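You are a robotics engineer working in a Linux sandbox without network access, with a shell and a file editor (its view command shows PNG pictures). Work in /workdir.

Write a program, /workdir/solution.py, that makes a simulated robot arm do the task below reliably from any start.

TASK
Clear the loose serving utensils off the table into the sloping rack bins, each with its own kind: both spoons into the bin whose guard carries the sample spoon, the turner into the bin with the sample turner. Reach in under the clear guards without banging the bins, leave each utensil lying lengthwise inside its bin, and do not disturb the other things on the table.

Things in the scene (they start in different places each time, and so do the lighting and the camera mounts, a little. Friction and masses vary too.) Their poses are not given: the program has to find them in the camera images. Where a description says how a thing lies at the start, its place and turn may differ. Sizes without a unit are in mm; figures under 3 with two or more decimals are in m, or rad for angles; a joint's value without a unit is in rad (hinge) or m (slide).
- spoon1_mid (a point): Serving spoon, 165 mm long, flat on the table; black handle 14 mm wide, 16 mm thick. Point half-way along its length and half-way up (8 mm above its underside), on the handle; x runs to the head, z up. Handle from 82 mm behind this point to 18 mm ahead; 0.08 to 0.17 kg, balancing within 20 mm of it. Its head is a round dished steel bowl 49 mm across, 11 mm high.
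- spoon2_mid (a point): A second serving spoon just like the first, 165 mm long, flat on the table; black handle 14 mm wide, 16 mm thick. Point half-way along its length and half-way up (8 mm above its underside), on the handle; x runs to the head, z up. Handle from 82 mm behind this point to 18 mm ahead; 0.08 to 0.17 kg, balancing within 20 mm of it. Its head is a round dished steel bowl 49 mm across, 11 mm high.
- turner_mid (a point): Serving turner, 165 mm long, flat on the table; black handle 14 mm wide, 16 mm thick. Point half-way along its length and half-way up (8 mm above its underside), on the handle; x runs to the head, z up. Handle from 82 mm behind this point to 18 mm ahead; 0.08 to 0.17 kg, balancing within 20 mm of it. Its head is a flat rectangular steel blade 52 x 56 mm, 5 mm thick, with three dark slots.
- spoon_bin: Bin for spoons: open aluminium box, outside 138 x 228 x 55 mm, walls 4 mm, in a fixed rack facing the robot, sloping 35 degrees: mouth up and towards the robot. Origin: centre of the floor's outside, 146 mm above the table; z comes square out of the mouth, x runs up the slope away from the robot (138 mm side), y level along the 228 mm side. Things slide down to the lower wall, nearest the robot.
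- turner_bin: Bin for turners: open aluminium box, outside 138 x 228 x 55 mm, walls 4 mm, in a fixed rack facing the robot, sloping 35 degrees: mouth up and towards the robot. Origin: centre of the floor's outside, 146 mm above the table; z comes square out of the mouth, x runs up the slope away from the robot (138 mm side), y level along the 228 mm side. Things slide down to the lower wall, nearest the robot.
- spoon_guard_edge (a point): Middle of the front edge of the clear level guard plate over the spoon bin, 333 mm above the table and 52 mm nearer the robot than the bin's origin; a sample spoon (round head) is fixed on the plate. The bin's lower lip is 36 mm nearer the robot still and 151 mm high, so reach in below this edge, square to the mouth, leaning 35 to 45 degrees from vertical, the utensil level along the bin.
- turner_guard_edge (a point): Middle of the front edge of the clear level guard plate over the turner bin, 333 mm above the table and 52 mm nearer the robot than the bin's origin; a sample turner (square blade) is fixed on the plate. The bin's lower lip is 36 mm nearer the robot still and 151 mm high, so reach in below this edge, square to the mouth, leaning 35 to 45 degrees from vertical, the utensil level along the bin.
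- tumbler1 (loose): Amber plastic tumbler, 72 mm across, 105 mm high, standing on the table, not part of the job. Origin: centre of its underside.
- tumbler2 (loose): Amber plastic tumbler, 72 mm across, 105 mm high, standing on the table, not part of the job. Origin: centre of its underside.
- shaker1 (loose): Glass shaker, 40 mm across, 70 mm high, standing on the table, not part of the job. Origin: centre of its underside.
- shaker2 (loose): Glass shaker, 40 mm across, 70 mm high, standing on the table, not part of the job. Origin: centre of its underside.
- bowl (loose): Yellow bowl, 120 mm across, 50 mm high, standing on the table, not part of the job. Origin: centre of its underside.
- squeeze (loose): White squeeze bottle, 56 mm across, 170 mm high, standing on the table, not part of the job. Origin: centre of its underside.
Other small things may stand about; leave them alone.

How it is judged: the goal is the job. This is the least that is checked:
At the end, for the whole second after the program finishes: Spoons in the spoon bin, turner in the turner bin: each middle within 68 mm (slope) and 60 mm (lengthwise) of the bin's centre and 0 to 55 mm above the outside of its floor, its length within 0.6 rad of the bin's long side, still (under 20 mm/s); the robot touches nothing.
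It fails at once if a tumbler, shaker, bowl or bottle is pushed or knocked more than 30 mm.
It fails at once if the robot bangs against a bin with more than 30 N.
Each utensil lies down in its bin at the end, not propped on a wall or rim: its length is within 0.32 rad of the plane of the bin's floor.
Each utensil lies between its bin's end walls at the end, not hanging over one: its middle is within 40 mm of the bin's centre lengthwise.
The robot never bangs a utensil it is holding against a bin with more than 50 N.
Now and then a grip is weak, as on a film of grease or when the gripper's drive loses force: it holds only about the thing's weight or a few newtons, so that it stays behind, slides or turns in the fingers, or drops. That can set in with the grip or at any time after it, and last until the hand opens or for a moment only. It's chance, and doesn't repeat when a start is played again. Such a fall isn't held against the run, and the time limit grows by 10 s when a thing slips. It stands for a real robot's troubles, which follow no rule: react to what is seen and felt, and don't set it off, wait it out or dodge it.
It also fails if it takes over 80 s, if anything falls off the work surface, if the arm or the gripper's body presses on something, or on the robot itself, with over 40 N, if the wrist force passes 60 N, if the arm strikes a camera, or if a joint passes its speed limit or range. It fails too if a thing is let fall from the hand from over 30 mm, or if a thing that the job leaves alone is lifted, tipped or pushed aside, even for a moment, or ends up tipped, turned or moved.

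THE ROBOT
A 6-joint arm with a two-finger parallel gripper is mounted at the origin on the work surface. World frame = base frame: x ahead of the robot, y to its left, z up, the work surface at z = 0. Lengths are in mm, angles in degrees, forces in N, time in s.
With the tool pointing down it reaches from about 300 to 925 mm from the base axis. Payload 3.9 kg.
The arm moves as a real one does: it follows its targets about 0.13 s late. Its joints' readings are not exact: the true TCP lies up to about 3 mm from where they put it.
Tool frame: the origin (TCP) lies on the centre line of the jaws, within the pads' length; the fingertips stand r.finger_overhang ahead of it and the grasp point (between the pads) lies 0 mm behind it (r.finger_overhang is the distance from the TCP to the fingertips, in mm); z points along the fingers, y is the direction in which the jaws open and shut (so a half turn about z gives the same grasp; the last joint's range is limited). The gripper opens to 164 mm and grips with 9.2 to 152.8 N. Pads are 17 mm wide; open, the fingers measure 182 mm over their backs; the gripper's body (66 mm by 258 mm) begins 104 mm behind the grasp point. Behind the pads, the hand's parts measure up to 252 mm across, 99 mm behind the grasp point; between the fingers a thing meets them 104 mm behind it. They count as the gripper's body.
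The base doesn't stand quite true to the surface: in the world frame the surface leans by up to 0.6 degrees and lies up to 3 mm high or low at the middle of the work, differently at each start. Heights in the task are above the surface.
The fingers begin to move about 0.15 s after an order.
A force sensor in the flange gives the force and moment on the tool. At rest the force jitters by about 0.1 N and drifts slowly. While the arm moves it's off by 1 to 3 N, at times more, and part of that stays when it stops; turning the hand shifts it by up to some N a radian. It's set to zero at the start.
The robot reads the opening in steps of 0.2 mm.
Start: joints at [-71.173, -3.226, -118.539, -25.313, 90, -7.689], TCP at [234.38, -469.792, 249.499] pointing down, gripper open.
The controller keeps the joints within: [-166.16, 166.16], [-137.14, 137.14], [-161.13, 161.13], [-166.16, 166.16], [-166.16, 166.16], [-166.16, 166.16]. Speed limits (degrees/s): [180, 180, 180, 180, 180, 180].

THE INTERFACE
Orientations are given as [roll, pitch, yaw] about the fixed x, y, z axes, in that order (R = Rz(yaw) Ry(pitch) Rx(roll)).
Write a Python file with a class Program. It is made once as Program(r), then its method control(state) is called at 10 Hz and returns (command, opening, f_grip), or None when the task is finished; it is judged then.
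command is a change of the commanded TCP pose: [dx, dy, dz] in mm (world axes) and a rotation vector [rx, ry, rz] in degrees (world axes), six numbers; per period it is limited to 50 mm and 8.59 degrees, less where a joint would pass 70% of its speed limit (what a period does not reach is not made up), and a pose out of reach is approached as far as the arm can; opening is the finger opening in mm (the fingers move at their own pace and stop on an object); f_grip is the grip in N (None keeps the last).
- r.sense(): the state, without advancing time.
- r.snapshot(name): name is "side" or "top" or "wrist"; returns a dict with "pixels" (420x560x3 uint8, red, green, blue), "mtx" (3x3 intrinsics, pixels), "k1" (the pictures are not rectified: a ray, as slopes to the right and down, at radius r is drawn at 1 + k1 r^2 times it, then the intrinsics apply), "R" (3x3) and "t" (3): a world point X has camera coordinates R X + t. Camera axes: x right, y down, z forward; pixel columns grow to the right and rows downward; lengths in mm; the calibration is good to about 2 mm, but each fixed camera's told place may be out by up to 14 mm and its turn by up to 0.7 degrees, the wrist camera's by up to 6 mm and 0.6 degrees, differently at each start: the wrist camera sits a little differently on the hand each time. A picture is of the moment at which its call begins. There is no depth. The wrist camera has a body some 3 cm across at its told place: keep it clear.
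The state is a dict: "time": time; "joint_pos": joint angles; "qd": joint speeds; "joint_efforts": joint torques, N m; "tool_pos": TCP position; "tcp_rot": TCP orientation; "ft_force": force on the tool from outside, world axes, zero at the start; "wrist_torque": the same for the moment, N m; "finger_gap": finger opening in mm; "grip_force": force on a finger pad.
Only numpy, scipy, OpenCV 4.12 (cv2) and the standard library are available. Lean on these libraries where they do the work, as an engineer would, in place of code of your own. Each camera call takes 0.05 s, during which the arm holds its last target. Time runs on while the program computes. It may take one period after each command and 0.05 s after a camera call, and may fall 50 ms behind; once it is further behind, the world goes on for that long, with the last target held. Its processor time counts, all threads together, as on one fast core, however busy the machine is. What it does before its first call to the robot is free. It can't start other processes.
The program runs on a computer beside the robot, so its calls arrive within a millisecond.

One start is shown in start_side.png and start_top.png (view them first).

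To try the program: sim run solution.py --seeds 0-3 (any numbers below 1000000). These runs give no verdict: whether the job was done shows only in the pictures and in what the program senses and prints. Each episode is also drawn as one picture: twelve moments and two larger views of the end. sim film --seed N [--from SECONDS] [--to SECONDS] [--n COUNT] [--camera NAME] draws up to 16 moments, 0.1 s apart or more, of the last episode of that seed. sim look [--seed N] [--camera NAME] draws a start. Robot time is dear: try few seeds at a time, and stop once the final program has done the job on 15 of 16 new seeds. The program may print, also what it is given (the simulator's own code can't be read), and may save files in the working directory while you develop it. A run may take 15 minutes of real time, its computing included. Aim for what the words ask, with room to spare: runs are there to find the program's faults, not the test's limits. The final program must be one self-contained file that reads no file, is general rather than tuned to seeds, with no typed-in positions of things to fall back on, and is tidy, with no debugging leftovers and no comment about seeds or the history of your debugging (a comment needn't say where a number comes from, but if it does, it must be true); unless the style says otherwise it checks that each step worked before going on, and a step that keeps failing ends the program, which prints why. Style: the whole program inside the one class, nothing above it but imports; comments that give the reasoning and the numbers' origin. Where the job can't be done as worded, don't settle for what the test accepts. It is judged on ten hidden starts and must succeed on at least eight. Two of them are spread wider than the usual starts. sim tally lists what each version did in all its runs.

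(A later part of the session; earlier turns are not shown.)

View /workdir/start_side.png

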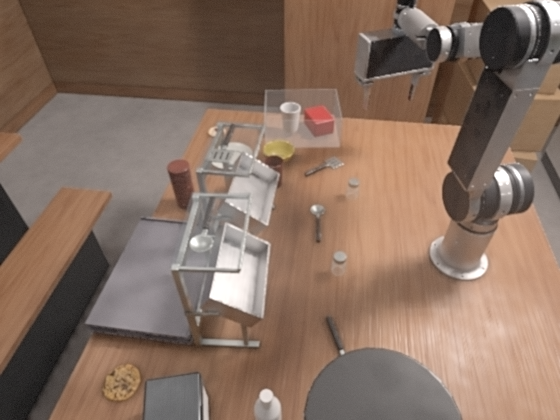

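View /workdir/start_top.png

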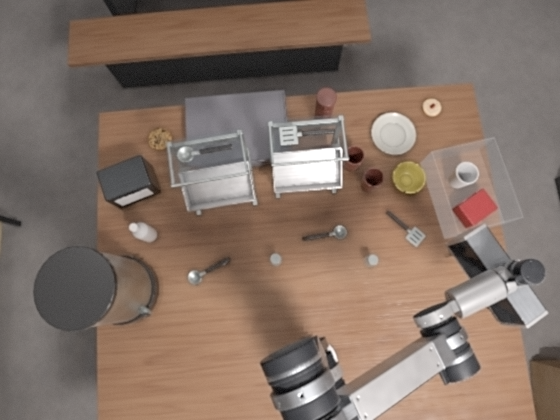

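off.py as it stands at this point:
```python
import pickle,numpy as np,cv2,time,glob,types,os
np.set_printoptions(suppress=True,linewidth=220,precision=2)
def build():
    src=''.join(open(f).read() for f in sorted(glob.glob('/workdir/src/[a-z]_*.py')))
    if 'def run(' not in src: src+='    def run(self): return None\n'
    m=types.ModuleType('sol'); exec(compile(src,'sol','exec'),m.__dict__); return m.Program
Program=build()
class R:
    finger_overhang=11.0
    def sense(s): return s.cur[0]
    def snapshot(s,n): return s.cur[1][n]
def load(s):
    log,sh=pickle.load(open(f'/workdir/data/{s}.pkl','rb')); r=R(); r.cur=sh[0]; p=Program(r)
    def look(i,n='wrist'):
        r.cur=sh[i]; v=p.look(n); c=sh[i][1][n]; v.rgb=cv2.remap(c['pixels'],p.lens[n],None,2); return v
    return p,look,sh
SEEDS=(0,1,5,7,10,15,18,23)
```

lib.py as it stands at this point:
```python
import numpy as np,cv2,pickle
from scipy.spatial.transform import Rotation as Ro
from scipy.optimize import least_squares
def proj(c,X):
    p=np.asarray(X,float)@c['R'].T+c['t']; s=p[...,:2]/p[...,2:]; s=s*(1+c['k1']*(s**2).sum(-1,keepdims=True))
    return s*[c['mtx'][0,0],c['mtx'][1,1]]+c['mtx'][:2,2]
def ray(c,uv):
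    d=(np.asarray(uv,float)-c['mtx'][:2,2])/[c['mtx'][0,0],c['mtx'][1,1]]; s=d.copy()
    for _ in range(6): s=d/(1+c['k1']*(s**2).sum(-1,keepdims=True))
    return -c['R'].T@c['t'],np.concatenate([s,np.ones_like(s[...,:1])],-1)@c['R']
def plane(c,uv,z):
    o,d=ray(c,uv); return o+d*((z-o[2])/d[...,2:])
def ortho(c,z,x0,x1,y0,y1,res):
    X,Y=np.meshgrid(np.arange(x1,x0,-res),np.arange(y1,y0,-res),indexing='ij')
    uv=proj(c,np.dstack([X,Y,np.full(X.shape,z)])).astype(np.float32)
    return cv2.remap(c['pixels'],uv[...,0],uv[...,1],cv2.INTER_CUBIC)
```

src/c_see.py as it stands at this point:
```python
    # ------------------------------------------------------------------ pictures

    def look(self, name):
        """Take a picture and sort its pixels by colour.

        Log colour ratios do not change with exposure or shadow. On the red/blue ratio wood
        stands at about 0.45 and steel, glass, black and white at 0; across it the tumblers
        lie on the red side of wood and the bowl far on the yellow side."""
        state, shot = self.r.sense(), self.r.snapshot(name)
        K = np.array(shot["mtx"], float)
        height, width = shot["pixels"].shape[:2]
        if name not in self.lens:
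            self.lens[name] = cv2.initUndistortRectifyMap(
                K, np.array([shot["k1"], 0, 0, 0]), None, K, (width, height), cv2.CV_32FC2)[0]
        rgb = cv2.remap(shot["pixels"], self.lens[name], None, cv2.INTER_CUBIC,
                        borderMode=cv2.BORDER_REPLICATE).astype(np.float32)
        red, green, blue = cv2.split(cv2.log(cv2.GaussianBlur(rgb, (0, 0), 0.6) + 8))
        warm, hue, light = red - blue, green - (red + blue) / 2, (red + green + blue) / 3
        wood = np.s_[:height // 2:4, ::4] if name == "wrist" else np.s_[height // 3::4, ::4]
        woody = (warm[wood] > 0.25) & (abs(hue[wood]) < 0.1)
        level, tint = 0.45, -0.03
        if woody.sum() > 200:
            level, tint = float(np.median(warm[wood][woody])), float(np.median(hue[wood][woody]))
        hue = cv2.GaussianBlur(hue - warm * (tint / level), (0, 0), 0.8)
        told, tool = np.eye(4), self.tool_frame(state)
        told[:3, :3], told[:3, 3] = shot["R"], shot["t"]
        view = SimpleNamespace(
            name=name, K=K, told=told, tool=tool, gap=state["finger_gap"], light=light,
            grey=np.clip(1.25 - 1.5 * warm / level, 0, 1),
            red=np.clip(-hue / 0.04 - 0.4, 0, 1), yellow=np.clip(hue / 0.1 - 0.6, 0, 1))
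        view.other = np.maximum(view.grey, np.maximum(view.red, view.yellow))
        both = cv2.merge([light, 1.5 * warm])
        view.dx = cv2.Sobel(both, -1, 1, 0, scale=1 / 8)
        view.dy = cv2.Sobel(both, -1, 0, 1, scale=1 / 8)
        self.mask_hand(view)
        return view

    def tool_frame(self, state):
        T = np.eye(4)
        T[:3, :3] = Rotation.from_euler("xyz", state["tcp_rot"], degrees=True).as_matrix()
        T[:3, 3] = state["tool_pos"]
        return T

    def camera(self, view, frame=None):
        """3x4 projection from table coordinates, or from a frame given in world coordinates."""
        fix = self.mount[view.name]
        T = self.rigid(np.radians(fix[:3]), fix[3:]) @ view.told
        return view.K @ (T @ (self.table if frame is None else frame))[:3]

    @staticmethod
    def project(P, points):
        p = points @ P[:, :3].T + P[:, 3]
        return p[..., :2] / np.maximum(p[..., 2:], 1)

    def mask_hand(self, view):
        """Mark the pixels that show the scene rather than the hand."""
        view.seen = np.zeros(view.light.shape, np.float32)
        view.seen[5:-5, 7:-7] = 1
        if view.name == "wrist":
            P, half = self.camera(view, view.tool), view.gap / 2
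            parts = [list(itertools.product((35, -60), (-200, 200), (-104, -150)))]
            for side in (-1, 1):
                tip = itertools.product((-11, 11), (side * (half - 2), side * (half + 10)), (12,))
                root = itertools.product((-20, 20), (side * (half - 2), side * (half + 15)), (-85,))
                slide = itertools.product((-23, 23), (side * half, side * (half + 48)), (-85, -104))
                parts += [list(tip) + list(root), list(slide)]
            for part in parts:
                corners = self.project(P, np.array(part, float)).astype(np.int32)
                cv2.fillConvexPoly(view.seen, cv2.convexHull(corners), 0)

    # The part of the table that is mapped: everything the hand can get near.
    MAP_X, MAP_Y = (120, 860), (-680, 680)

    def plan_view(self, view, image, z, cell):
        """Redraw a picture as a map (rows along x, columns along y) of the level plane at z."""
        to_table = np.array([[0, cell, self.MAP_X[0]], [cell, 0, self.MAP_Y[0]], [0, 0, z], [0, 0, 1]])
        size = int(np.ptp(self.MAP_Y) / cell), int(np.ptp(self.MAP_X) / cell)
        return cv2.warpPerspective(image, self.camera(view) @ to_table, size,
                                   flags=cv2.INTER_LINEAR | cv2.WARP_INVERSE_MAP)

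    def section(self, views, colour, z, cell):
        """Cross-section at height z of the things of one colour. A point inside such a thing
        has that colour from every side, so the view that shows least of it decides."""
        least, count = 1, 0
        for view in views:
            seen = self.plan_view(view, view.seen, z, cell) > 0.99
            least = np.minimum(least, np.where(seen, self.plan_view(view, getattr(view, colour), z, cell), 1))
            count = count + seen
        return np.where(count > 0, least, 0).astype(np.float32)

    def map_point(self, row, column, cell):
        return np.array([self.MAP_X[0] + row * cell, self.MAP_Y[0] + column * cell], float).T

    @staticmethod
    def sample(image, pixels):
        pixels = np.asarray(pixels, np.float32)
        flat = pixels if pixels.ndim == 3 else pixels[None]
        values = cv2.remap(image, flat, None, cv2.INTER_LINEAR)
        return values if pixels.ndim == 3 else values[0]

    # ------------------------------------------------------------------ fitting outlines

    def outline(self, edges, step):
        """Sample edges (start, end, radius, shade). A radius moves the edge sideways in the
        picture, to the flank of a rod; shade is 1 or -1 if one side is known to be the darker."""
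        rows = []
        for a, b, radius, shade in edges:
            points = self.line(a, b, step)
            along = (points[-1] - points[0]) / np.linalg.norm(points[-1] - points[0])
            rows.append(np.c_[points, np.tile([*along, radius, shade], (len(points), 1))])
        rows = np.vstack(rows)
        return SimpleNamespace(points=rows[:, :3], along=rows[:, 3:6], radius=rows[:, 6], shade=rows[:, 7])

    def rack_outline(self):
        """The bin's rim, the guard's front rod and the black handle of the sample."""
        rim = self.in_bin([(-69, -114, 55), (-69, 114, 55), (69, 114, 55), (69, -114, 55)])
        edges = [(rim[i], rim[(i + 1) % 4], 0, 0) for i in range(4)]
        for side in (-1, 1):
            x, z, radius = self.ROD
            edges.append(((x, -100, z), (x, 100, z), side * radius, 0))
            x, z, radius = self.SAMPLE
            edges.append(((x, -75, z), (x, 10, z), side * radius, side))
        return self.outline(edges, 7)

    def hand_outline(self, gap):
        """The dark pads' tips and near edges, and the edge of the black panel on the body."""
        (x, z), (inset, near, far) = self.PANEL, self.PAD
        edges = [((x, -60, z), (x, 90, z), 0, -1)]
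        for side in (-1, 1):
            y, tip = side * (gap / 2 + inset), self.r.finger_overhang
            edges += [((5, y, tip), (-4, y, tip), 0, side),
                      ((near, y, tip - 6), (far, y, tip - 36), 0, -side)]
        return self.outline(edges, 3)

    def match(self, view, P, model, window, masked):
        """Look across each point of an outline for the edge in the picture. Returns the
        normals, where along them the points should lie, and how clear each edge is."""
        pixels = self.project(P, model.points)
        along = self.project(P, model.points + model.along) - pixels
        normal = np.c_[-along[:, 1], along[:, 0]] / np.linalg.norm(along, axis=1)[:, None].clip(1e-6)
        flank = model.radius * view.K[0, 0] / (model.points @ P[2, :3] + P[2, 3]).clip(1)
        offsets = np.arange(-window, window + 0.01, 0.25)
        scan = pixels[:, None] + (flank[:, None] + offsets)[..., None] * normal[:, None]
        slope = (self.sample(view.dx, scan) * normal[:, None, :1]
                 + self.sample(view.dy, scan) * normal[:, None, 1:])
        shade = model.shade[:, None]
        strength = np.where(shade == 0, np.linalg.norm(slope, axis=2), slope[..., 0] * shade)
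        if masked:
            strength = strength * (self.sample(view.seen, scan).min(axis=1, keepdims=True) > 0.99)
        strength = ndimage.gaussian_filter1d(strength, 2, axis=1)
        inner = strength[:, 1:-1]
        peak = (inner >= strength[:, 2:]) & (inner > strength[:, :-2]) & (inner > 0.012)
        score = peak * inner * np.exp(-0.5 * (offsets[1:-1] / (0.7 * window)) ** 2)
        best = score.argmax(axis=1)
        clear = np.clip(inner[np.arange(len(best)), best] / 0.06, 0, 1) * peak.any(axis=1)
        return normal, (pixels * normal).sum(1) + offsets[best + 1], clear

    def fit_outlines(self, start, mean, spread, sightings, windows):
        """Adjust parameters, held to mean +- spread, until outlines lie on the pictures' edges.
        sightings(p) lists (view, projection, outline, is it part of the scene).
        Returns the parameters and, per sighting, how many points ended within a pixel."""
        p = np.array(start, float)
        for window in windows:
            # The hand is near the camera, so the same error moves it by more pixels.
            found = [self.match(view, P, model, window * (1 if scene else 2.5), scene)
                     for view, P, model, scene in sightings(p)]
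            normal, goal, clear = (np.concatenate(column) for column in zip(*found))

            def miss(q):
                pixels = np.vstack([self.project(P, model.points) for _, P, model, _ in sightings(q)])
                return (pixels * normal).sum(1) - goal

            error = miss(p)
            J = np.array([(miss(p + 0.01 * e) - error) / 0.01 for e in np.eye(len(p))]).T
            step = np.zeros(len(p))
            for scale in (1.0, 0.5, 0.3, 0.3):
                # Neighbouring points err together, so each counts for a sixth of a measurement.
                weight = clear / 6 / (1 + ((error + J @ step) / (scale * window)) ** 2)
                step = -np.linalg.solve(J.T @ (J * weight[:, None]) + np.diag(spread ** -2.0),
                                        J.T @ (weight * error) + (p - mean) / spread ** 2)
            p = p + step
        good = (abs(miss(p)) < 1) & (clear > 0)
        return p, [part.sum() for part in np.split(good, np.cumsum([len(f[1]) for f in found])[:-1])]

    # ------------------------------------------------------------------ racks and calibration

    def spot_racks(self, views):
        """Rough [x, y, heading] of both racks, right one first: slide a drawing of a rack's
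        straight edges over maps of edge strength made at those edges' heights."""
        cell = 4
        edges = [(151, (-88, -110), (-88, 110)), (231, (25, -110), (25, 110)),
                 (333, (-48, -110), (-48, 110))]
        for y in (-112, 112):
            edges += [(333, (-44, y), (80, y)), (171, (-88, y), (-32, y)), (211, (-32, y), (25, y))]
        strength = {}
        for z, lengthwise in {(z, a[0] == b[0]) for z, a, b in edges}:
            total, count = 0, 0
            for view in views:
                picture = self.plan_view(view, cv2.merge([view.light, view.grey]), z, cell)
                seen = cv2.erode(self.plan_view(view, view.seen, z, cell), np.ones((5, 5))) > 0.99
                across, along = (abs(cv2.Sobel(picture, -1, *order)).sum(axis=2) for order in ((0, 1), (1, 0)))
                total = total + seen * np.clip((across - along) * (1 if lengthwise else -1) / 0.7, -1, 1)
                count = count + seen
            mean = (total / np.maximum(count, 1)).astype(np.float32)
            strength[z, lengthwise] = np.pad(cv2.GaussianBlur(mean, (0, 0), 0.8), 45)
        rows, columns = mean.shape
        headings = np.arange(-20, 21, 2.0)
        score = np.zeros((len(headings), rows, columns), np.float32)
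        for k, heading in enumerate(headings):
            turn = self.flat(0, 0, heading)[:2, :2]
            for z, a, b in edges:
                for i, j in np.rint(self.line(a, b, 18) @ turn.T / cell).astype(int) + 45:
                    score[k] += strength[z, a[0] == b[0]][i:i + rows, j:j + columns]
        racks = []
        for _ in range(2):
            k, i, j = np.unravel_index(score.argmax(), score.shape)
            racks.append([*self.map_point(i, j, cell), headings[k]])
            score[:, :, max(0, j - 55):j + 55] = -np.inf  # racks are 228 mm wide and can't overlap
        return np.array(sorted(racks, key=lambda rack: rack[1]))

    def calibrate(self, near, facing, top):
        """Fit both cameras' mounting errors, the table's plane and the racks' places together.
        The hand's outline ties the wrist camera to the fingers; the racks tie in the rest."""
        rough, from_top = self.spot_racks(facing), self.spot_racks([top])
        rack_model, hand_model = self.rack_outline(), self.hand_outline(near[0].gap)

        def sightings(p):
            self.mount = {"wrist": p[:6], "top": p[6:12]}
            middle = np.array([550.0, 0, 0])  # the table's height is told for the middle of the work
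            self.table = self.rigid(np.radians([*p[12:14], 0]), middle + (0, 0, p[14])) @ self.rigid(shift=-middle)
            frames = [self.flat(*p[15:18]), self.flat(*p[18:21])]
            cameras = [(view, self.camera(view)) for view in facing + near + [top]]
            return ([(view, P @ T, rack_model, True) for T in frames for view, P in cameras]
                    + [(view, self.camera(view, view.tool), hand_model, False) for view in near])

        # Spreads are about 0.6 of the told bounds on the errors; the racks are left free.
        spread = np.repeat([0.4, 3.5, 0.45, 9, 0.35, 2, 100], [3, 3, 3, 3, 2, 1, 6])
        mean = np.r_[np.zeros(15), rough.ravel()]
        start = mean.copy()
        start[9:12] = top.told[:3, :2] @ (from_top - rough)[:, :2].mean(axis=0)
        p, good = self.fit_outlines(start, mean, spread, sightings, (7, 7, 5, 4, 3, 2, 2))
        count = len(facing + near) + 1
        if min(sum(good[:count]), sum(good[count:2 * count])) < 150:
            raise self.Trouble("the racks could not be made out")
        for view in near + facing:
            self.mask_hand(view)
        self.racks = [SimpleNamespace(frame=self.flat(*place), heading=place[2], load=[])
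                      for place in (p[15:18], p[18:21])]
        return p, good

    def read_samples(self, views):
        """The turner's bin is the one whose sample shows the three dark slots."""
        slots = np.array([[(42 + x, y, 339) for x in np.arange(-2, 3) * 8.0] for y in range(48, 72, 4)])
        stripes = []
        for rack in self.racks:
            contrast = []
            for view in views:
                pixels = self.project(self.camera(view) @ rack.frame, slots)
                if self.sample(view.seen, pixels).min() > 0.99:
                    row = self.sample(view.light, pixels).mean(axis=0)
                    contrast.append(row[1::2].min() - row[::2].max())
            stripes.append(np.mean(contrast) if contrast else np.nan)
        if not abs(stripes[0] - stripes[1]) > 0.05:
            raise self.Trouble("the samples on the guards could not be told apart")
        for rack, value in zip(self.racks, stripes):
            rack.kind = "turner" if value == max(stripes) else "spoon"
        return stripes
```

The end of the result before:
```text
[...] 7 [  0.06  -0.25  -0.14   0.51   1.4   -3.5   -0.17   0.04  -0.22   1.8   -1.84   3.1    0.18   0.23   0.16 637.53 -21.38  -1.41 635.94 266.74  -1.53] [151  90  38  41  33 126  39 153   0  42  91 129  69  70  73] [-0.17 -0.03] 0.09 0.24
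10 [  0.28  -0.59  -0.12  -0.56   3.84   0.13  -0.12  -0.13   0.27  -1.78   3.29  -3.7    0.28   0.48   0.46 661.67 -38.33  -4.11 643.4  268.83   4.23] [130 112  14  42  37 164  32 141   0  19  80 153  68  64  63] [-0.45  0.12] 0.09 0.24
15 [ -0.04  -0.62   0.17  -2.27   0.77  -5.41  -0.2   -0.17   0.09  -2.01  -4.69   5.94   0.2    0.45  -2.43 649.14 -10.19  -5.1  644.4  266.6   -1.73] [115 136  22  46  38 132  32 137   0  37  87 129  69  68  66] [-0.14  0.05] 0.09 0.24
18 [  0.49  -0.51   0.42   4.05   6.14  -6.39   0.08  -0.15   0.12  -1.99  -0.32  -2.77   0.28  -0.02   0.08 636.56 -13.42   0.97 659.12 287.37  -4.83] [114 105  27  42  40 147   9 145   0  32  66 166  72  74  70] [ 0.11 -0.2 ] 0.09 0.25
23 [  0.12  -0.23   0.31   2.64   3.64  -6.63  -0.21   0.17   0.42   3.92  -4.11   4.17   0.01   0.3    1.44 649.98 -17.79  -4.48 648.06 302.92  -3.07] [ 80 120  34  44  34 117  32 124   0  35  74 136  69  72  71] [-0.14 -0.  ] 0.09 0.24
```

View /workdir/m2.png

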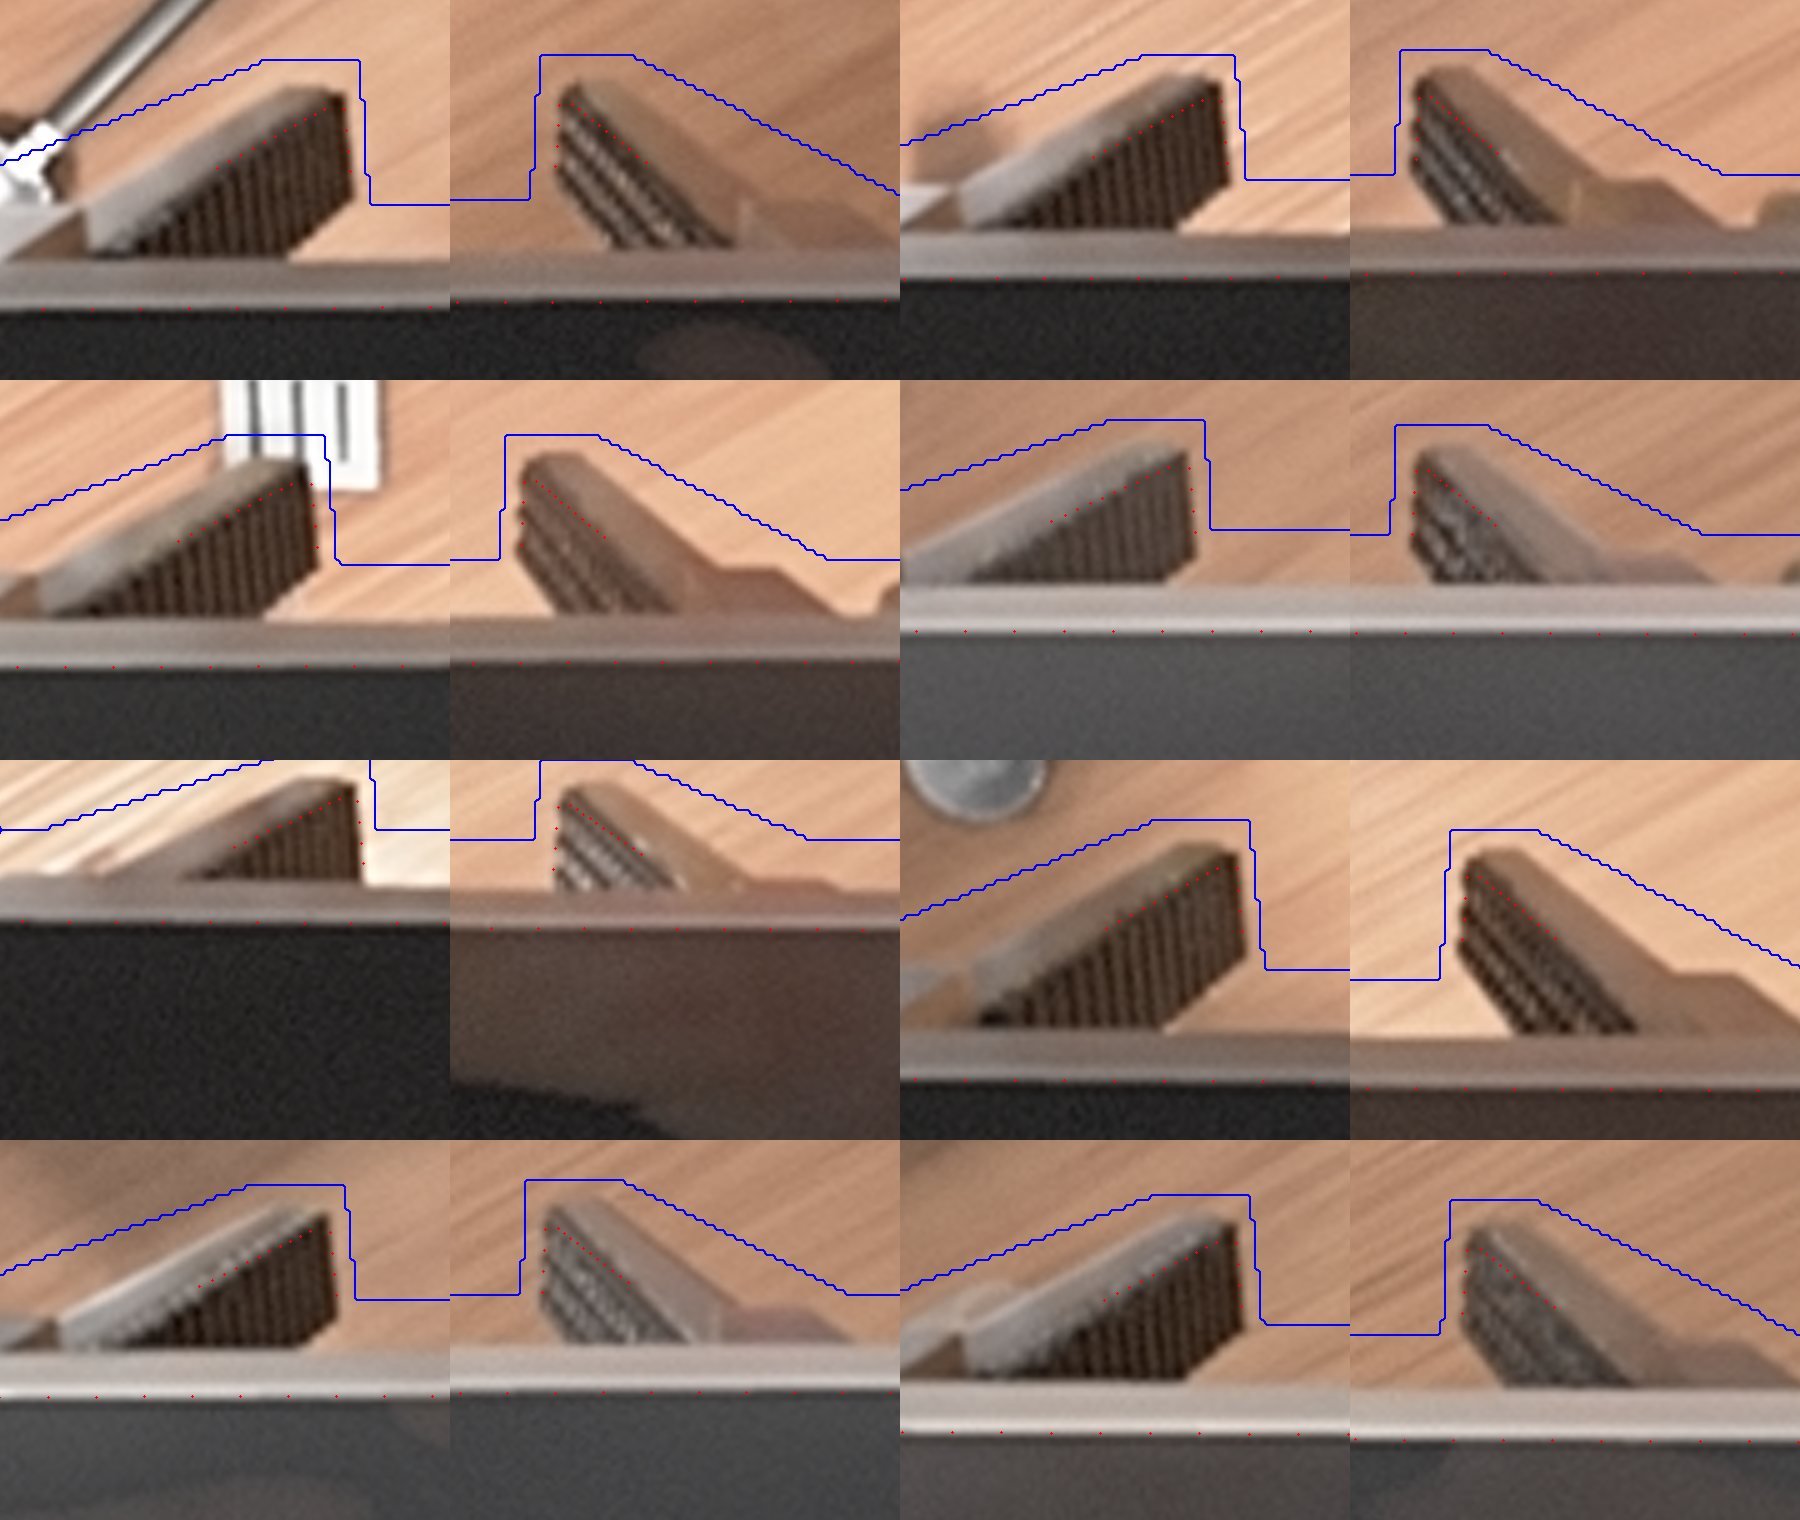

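```bash
cd /workdir; cat > learn.py <<'E'
from off import *
import sys
D=[]
for s in SEEDS:
    p,look,sh=load(f'sv{s}');V=[look(i) for i in range(6)];top=look(0,'top');extra=[]
    if s==0:
        _,l2,_=load('p1');extra=[l2(i) for i in (2,3,4,6,7)]
    D.append((p,V,top,extra))
m=np.array([-48,333.5,4,41,345,7.5,33,0,7,9.5,0.])
def setm(p,m): p.ROD=tuple(m[:3]);p.SAMPLE=tuple(m[3:6]);p.PANEL=(m[6],-116.);p.PAD=tuple(m[7:10])
for it in range(8):
    H=np.eye(10)/25;g=np.zeros(10);PS=[]
    for p,V,top,extra in D:
        setm(p,m);p.mount={'wrist':np.zeros(6),'top':np.zeros(6)};p.table=np.eye(4)
        cap={};orig=Program.fit_outlines
        def f(start,mean,spread,sg,w): cap.update(mean=mean,spread=spread,sg=sg);return orig(p,start,mean,spread,sg,w)
        p.fit_outlines=f
        par,good=p.calibrate([V[1],V[3],V[5]],[V[2],V[4]]+extra,top);PS.append(par)
        S=cap['sg'](par);F=[p.match(v,P,mo,3*(1 if sc else 2),sc) for v,P,mo,sc in S]
        n,goal,cl=(np.concatenate(c) for c in zip(*F));rad0=np.concatenate([x[2].radius for x in S])
        def miss(q):
            setm(p,q[21:]);rm,hm=p.rack_outline(),p.hand_outline(V[1].gap);o=[];fl=[]
            for v,P,mo,sc in cap['sg'](q[:21]):
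                mo=rm if sc else hm;o.append(p.project(P,mo.points));fl.append(v.K[0,0]/(mo.points@P[2,:3]+P[2,3]).clip(1)); 
            rad=np.concatenate([(rm if x[3] else hm).radius for x in S])
            return (np.vstack(o)*n).sum(1)+(rad-rad0)*np.concatenate(fl)-goal
        q=np.r_[par,m[:10]];e=miss(q);J=np.array([(miss(q+.01*d)-e)/.01 for d in np.eye(31)]).T
        w=cl/6/(1+(e/1.)**2);A=J.T@(J*w[:,None]);b=J.T@(w*e);A[:21,:21]+=np.diag(cap['spread']**-2.);b[:21]+=(par-cap['mean'])/cap['spread']**2
        K=A[21:,:21]@np.linalg.inv(A[:21,:21]);H+=A[21:,21:]-K@A[:21,21:];g+=b[21:]-K@b[:21]
    m[:10]-=1.3*np.linalg.solve(H,g);print(m[:10],np.mean(PS,0)[:15])
print(np.array(PS));print(np.sqrt(np.diag(np.linalg.inv(H))))
E
python3 learn.py
```

```text
[-47.57 332.64   3.89  38.06 345.97   7.83  31.72   0.58   8.21   8.36] [ 0.21 -0.44  0.08  1.34  2.69 -3.45 -0.09 -0.08  0.23 -0.33  0.53 -0.28  0.2   0.22 -0.16]
[-47.38 332.06   3.81  36.22 346.53   8.27  31.56   0.75   8.25   8.19] [-0.01 -0.43  0.09  1.35  1.28 -2.14 -0.12 -0.06  0.2  -0.08  0.4  -1.46  0.17  0.09  0.62]
[-47.13 331.96   3.72  35.84 346.48   8.36  31.64   0.76   8.36   8.28] [-0.08 -0.45  0.1   1.47  1.05 -1.94 -0.1  -0.05  0.18  0.01  0.99 -3.57  0.14  0.16  0.99]
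[-47.03 331.9    3.67  35.92 346.2    8.38  31.59   0.77   8.34   8.24] [-0.05 -0.45  0.12  1.52  1.19 -1.85 -0.09 -0.05  0.18  0.05  1.14 -3.95  0.14  0.15  1.24]
[-46.99 331.86   3.64  35.95 346.07   8.37  31.55   0.77   8.3    8.21] [-0.05 -0.45  0.12  1.54  1.17 -1.8  -0.09 -0.04  0.18  0.05  1.12 -3.93  0.15  0.13  1.32]
[-46.98 331.84   3.63  35.97 346.01   8.37  31.53   0.78   8.28   8.19] [-0.05 -0.46  0.12  1.54  1.13 -1.8  -0.09 -0.04  0.18  0.05  1.12 -3.95  0.15  0.13  1.35]
[-47.   331.86   3.62  35.96 346.01   8.38  31.52   0.78   8.27   8.18] [-0.05 -0.46  0.13  1.55  1.11 -1.79 -0.09 -0.04  0.18  0.05  1.12 -3.94  0.15  0.13  1.36]
[-46.99 331.85   3.62  35.96 346.02   8.37  31.52   0.78   8.26   8.17] [-0.05 -0.46  0.13  1.55  1.1  -1.79 -0.09 -0.04  0.18  0.06  1.1  -3.97  0.15  0.13  1.36]
[[  0.03  -0.52  -0.13   3.85   3.55  -1.24   0.06   0.04   0.48   1.99  -1.02 -10.08   0.44   0.03   3.74 649.83 -34.46  -5.44 656.35 307.19   2.75]
 [ -0.06  -0.54  -0.07  -0.59   2.06  -1.71  -0.32  -0.37   0.05  -5.41   6.2   -3.9    0.18   0.37   0.13 652.22  -8.6    3.29 631.24 266.52   4.28]
 [  0.13  -0.4    0.35   4.25  -4.75   1.1   -0.09   0.05   0.25   1.69   1.41  -2.06   0.     0.1    0.58 656.27 -10.7   -5.44 626.89 277.6   -2.62]
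 [ -0.29  -0.27  -0.04   1.36  -0.36  -1.81  -0.19   0.07  -0.2    2.36  -1.19  -1.06   0.26  -0.09   0.62 639.65 -20.2   -1.3  638.01 268.25  -1.42]
 [  0.1   -0.57  -0.1   -0.86   2.47   2.04  -0.14  -0.13   0.26  -1.83   3.53  -6.25   0.14   0.48   1.89 662.09 -38.66  -4.02 643.74 268.17   4.  ]
 [ -0.32  -0.55   0.22  -2.71  -0.83  -3.49  -0.03  -0.09   0.    -0.77  -0.94  -5.28   0.18   0.12  -1.28 651.23  -9.82  -5.11 646.28 266.98  -1.7 ]
 [  0.18  -0.56   0.38   4.31   4.53  -4.54   0.07  -0.16   0.12  -1.98   1.39  -1.23   0.09  -0.07   2.11 637.78 -14.07   0.68 660.98 286.7   -4.89]
 [ -0.15  -0.23   0.39   2.77   2.13  -4.65  -0.1    0.23   0.49   4.47  -0.59  -1.92  -0.06   0.08   3.12 651.92 -17.4   -4.29 649.51 303.51  -2.93]]
[0.42 0.62 0.07 0.64 0.84 0.12 0.45 0.18 0.39 0.41]
```

```bash
cd /workdir; python3 - <<'E'
s=open('learn.py').read()
s=s.replace("m=np.array([-48,333.5,4,41,345,7.5,33,0,7,9.5,0.])","m=np.array([-47,332,3.6,36,346,8.3,31.5,.7,8.2,8.2,0,0,0,0.]);K0=D[0][1][0].K.copy();K1=D[0][2].K.copy()")
s=s.replace("p.PAD=tuple(m[7:10])","""p.PAD=tuple(m[7:10])
def setk(V,top,m):
    for v in V: v.K=K0+np.array([[m[10],0,m[11]],[0,m[10],m[12]],[0,0,0]])
    top.K=K1+np.diag([m[13],m[13],0])""")
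s=s.replace("setm(p,m);p.mount","setm(p,m);setk(V+extra,top,m);p.mount").replace("setm(p,q[21:]);","setm(p,q[21:]);setk(V+extra,top,q[21:]);").replace("m[:10]","m[:14]").replace("eye(10)","eye(14)").replace("zeros(10)","zeros(14)").replace("eye(31)","eye(35)")
open('learn2.py','w').write(s)
E
python3 learn2.py
```

```text
[-47.05 332.08   3.61  35.92 346.05   8.36  31.54   0.75   8.25   8.19  -0.15   0.62   0.11   2.03] [-0.04 -0.46  0.13  1.55  1.07 -1.88 -0.09 -0.04  0.18  0.05  1.03 -3.95  0.15  0.12  1.29]
[-47.18 332.29   3.61  35.88 346.07   8.38  31.51   0.78   8.26   8.17  -0.24   0.82   0.17   2.13] [-0.03 -0.51  0.13  1.35  1.1  -1.92 -0.08 -0.02  0.21  0.05  1.56 -0.95  0.15  0.12  1.43]
[-47.37 332.76   3.61  35.88 346.09   8.39  31.51   0.8    8.25   8.18  -0.2    0.94   0.16   2.14] [-0.03 -0.52  0.13  1.29  1.07 -1.91 -0.08 -0.02  0.21  0.07  1.58 -0.81  0.15  0.13  1.51]
[-47.54 333.2    3.61  35.83 346.15   8.39  31.47   0.82   8.23   8.15  -0.15   1.02   0.17   2.14] [-0.03 -0.53  0.13  1.25  1.07 -1.84 -0.08 -0.02  0.22  0.09  1.57 -0.73  0.15  0.13  1.51]
[-47.73 333.68   3.59  35.84 346.15   8.4   31.46   0.84   8.22   8.15  -0.08   1.11   0.17   2.16] [-0.03 -0.54  0.13  1.23  1.05 -1.75 -0.08 -0.02  0.22  0.1   1.51 -0.77  0.15  0.13  1.54]
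[-48.09 334.64   3.57  35.91 346.06   8.41  31.43   0.87   8.22   8.13   0.03   1.31   0.19   2.14] [-0.03 -0.55  0.13  1.22  1.05 -1.64 -0.08 -0.02  0.22  0.12  1.51 -0.74  0.15  0.13  1.58]
[-48.35 335.28   3.56  35.88 346.1    8.41  31.36   0.89   8.18   8.1    0.13   1.39   0.22   2.1 ] [-0.03 -0.57  0.14  1.16  1.04 -1.49 -0.09 -0.02  0.23  0.16  1.4  -0.67  0.16  0.13  1.56]
[-48.49 335.59   3.55  35.84 346.16   8.4   31.32   0.9    8.17   8.08   0.19   1.4    0.19   2.11] [-0.03 -0.57  0.14  1.13  0.98 -1.34 -0.09 -0.02  0.23  0.19  1.32 -0.75  0.17  0.12  1.55]
[[  0.01  -0.72  -0.1    3.86   3.32  -1.01   0.07   0.06   0.54   1.82  -0.48  -5.54   0.42   0.18   3.77 649.68 -34.27  -5.37 655.79 307.45   2.77]
 [ -0.05  -0.64  -0.05  -1.1    1.91  -1.31  -0.32  -0.35   0.11  -5.25   6.41   0.42   0.16   0.39   0.4  652.25  -8.11   3.43 631.13 267.02   4.32]
 [  0.12  -0.51   0.38   3.81  -4.92   1.56  -0.1    0.08   0.27   1.8    1.45   1.46   0.04   0.08   0.69 656.35  -9.98  -5.42 626.93 278.26  -2.56]
 [ -0.27  -0.39  -0.04   0.83  -0.46  -1.2   -0.15   0.11  -0.15   2.7   -0.09  -0.59   0.31  -0.1    0.7  639.86 -19.73  -1.25 638.1  268.79  -1.37]
 [  0.13  -0.67  -0.08  -1.33   2.37   2.42  -0.16  -0.11   0.29  -1.76   3.1   -1.47   0.15   0.44   2.13 662.21 -38.12  -3.94 643.68 268.83   4.09]
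 [ -0.3   -0.66   0.23  -3.22  -0.95  -3.07  -0.04  -0.05   0.04  -0.54  -0.98  -2.52   0.18   0.09  -1.09 651.29  -9.26  -5.06 646.3  267.5   -1.66]
 [  0.23  -0.66   0.4    3.81   4.52  -4.03   0.05  -0.14   0.17  -1.89   0.85   2.62   0.05  -0.1    2.72 637.74 -13.64   0.73 660.64 287.06  -4.85]
 [ -0.12  -0.35   0.4    2.37   2.06  -4.11  -0.07   0.27   0.57   4.6    0.32  -0.35   0.01   0.03   3.07 652.19 -16.74  -4.23 649.53 304.11  -2.88]]
[0.44 0.66 0.06 0.63 0.83 0.12 0.53 0.22 0.42 0.43 0.58 0.49 0.71 1.2 ]
```

```bash
cd /workdir/src; sed -i 's/ROD = .*/ROD = (-48.3, 335.0, 3.6)/; s/SAMPLE = .*/SAMPLE = (36.0, 346.0, 8.4)/; s/PANEL = .*/PANEL = (31.4, -116.0)/; s/PAD = .*/PAD = (0.85, 8.2, 8.2)/' a_head.py; sed -i 's/np.repeat(\[0.4, 3.5/np.repeat([0.5, 3.5/; s/(42 + x, y, 339) for x in np.arange(-2, 3) \* 8.0\] for y in range(48, 72, 4)/(36 + x, y, 341) for x in np.arange(-2, 3) * 8.0] for y in range(46, 70, 4)/' c_see.py
cat > ../t6.py <<'E'
from off import *
rows=[]
for s in SEEDS:
    p,look,sh=load(f'sv{s}')
    V=[look(i) for i in range(6)];top=look(0,'top');top2=look(5,'top')
    par,good=p.calibrate([V[1],V[3],V[5]],[V[2],V[4]],top)
    print(s,np.array(p.read_samples([V[2],V[4],top])))
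    A=V+[top,top2]
    f=lambda c,z,W=A:p.section(W,c,z,3)[::-1,::-1]
    rows.append(np.hstack([np.dstack([f('red',100),f('yellow',48),f('grey',10)]),np.dstack([f('other',68)]*3),np.dstack([f('other',125)]*3),np.dstack([f('other',200),f('other',300),f('other',420)])]))
cv2.imwrite('m.png',(np.vstack(rows)*255).astype(np.uint8)[...,::-1])
E
cd ..; python3 t6.py
```

View /workdir/m.png

```text
0 [-0.38  0.17]
1 [-0.41  0.21]
5 [ 0.37 -0.54]
7 [-0.25  0.17]
10 [-0.52  0.21]
15 [-0.13  0.36]
18 [ 0.38 -0.31]
23 [-0.13  0.43]
```

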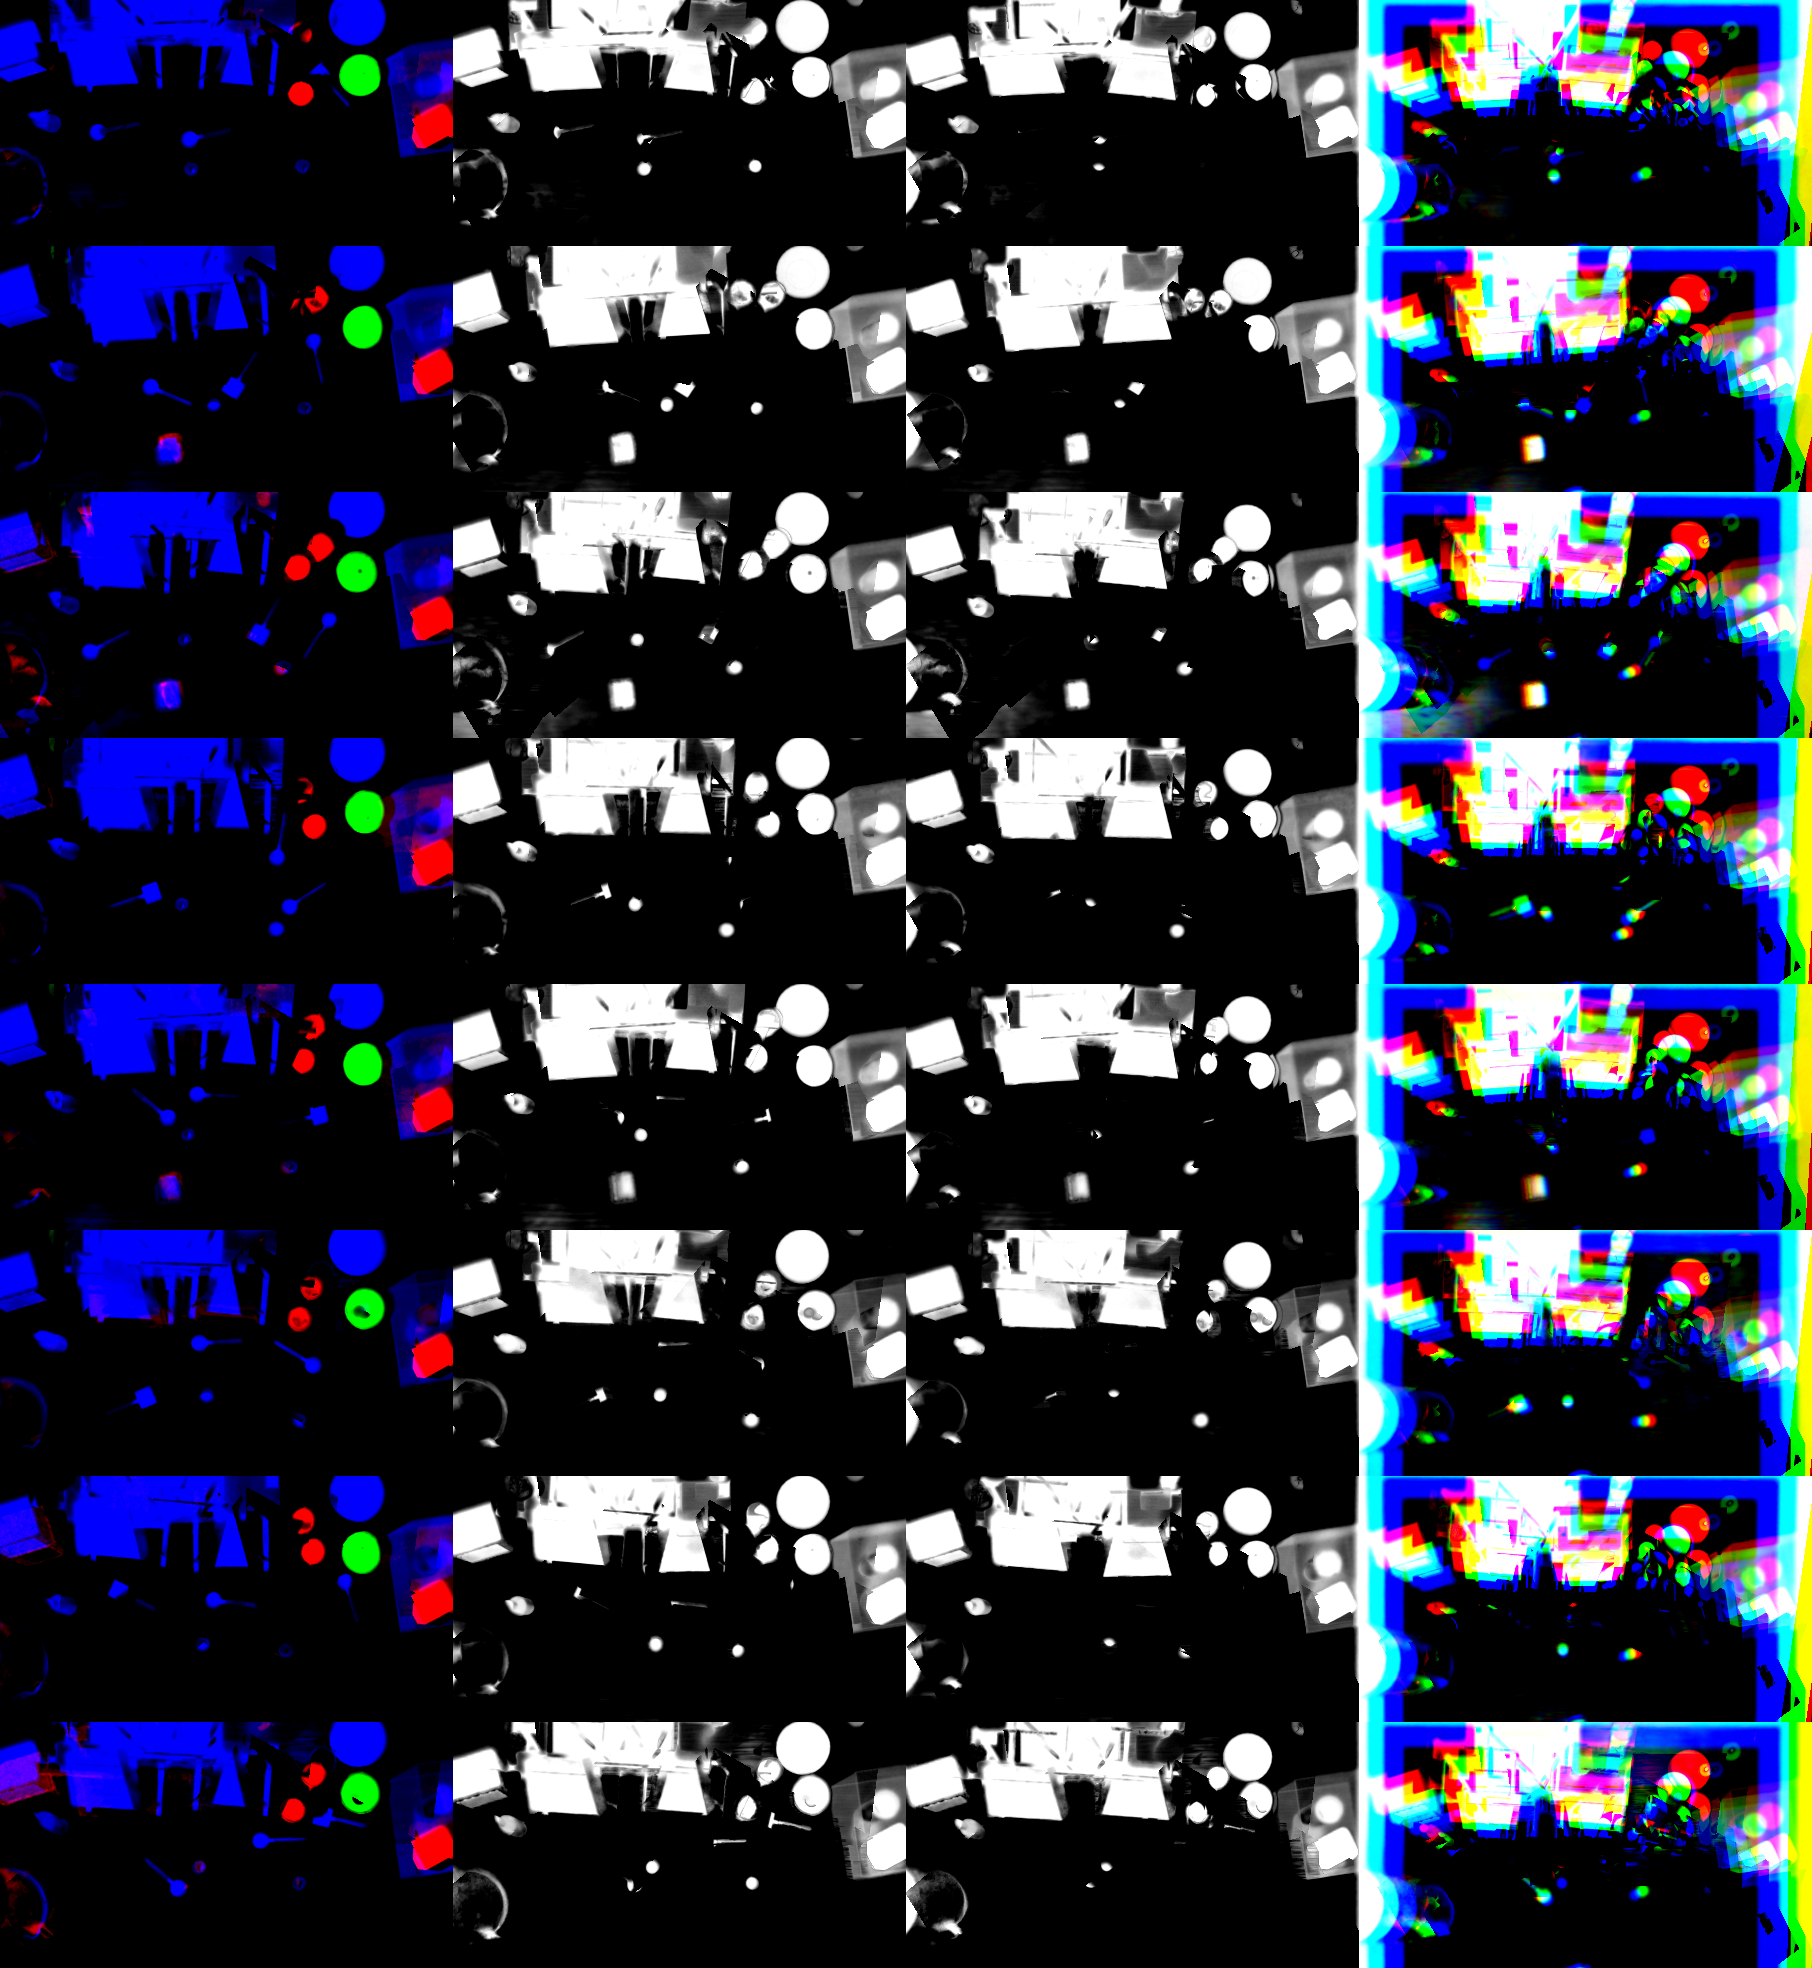

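```bash
cd /workdir; cat > t7.py <<'E'
from lib import *
log,sh=pickle.load(open('data/p1.pkl','rb'))
def tri(obs):
    A=0;b=0
    for c,uv in obs:
        o,d=ray(c,uv);d/=np.linalg.norm(d);M=np.eye(3)-np.outer(d,d);A=A+M;b=b+M@o
    X=np.linalg.solve(A,b);return X.round(),[(proj(c,X)-uv).round(1) for c,uv in obs]
print('tub',tri([(sh[0][1]['wrist'],(181,101)),(sh[1][1]['wrist'],(330,72))]))
print('urn lid',tri([(sh[0][1]['top'],(67,267)),(sh[5][1]['wrist'],(211,132))]))
print(plane(sh[0][1]['top'],[[107,267],[27,267],[152,275]],430), plane(sh[0][1]['top'],[[152,275],[136,298]],0))
log,sh=pickle.load(open('data/sv5.pkl','rb'))
r=lambda x,f:cv2.resize(x,None,fx=f,fy=f,interpolation=cv2.INTER_CUBIC)
cv2.imwrite('m.png',np.hstack([r(sh[0][1]['top']['pixels'][250:350,200:300],6),r(sh[0][1]['side']['pixels'][240:340,320:420],6)])[...,::-1])
E
python3 t7.py
```

View /workdir/m.png

```text
tub (array([ 386., -522.,    6.]), [array([0.1, 0.3]), array([ 0. , -0.2])])
urn lid (array([305., 629., 386.]), [array([1.1, 1.3]), array([ 1.8, -1.6])])
[[307.97916955 502.92312554 430.        ]
 [303.10705035 714.70974849 430.        ]
 [290.26626419 384.91213305 430.        ]] [[309.76288457 527.69471928   0.        ]
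 [227.95634716 578.62968924   0.        ]]
```

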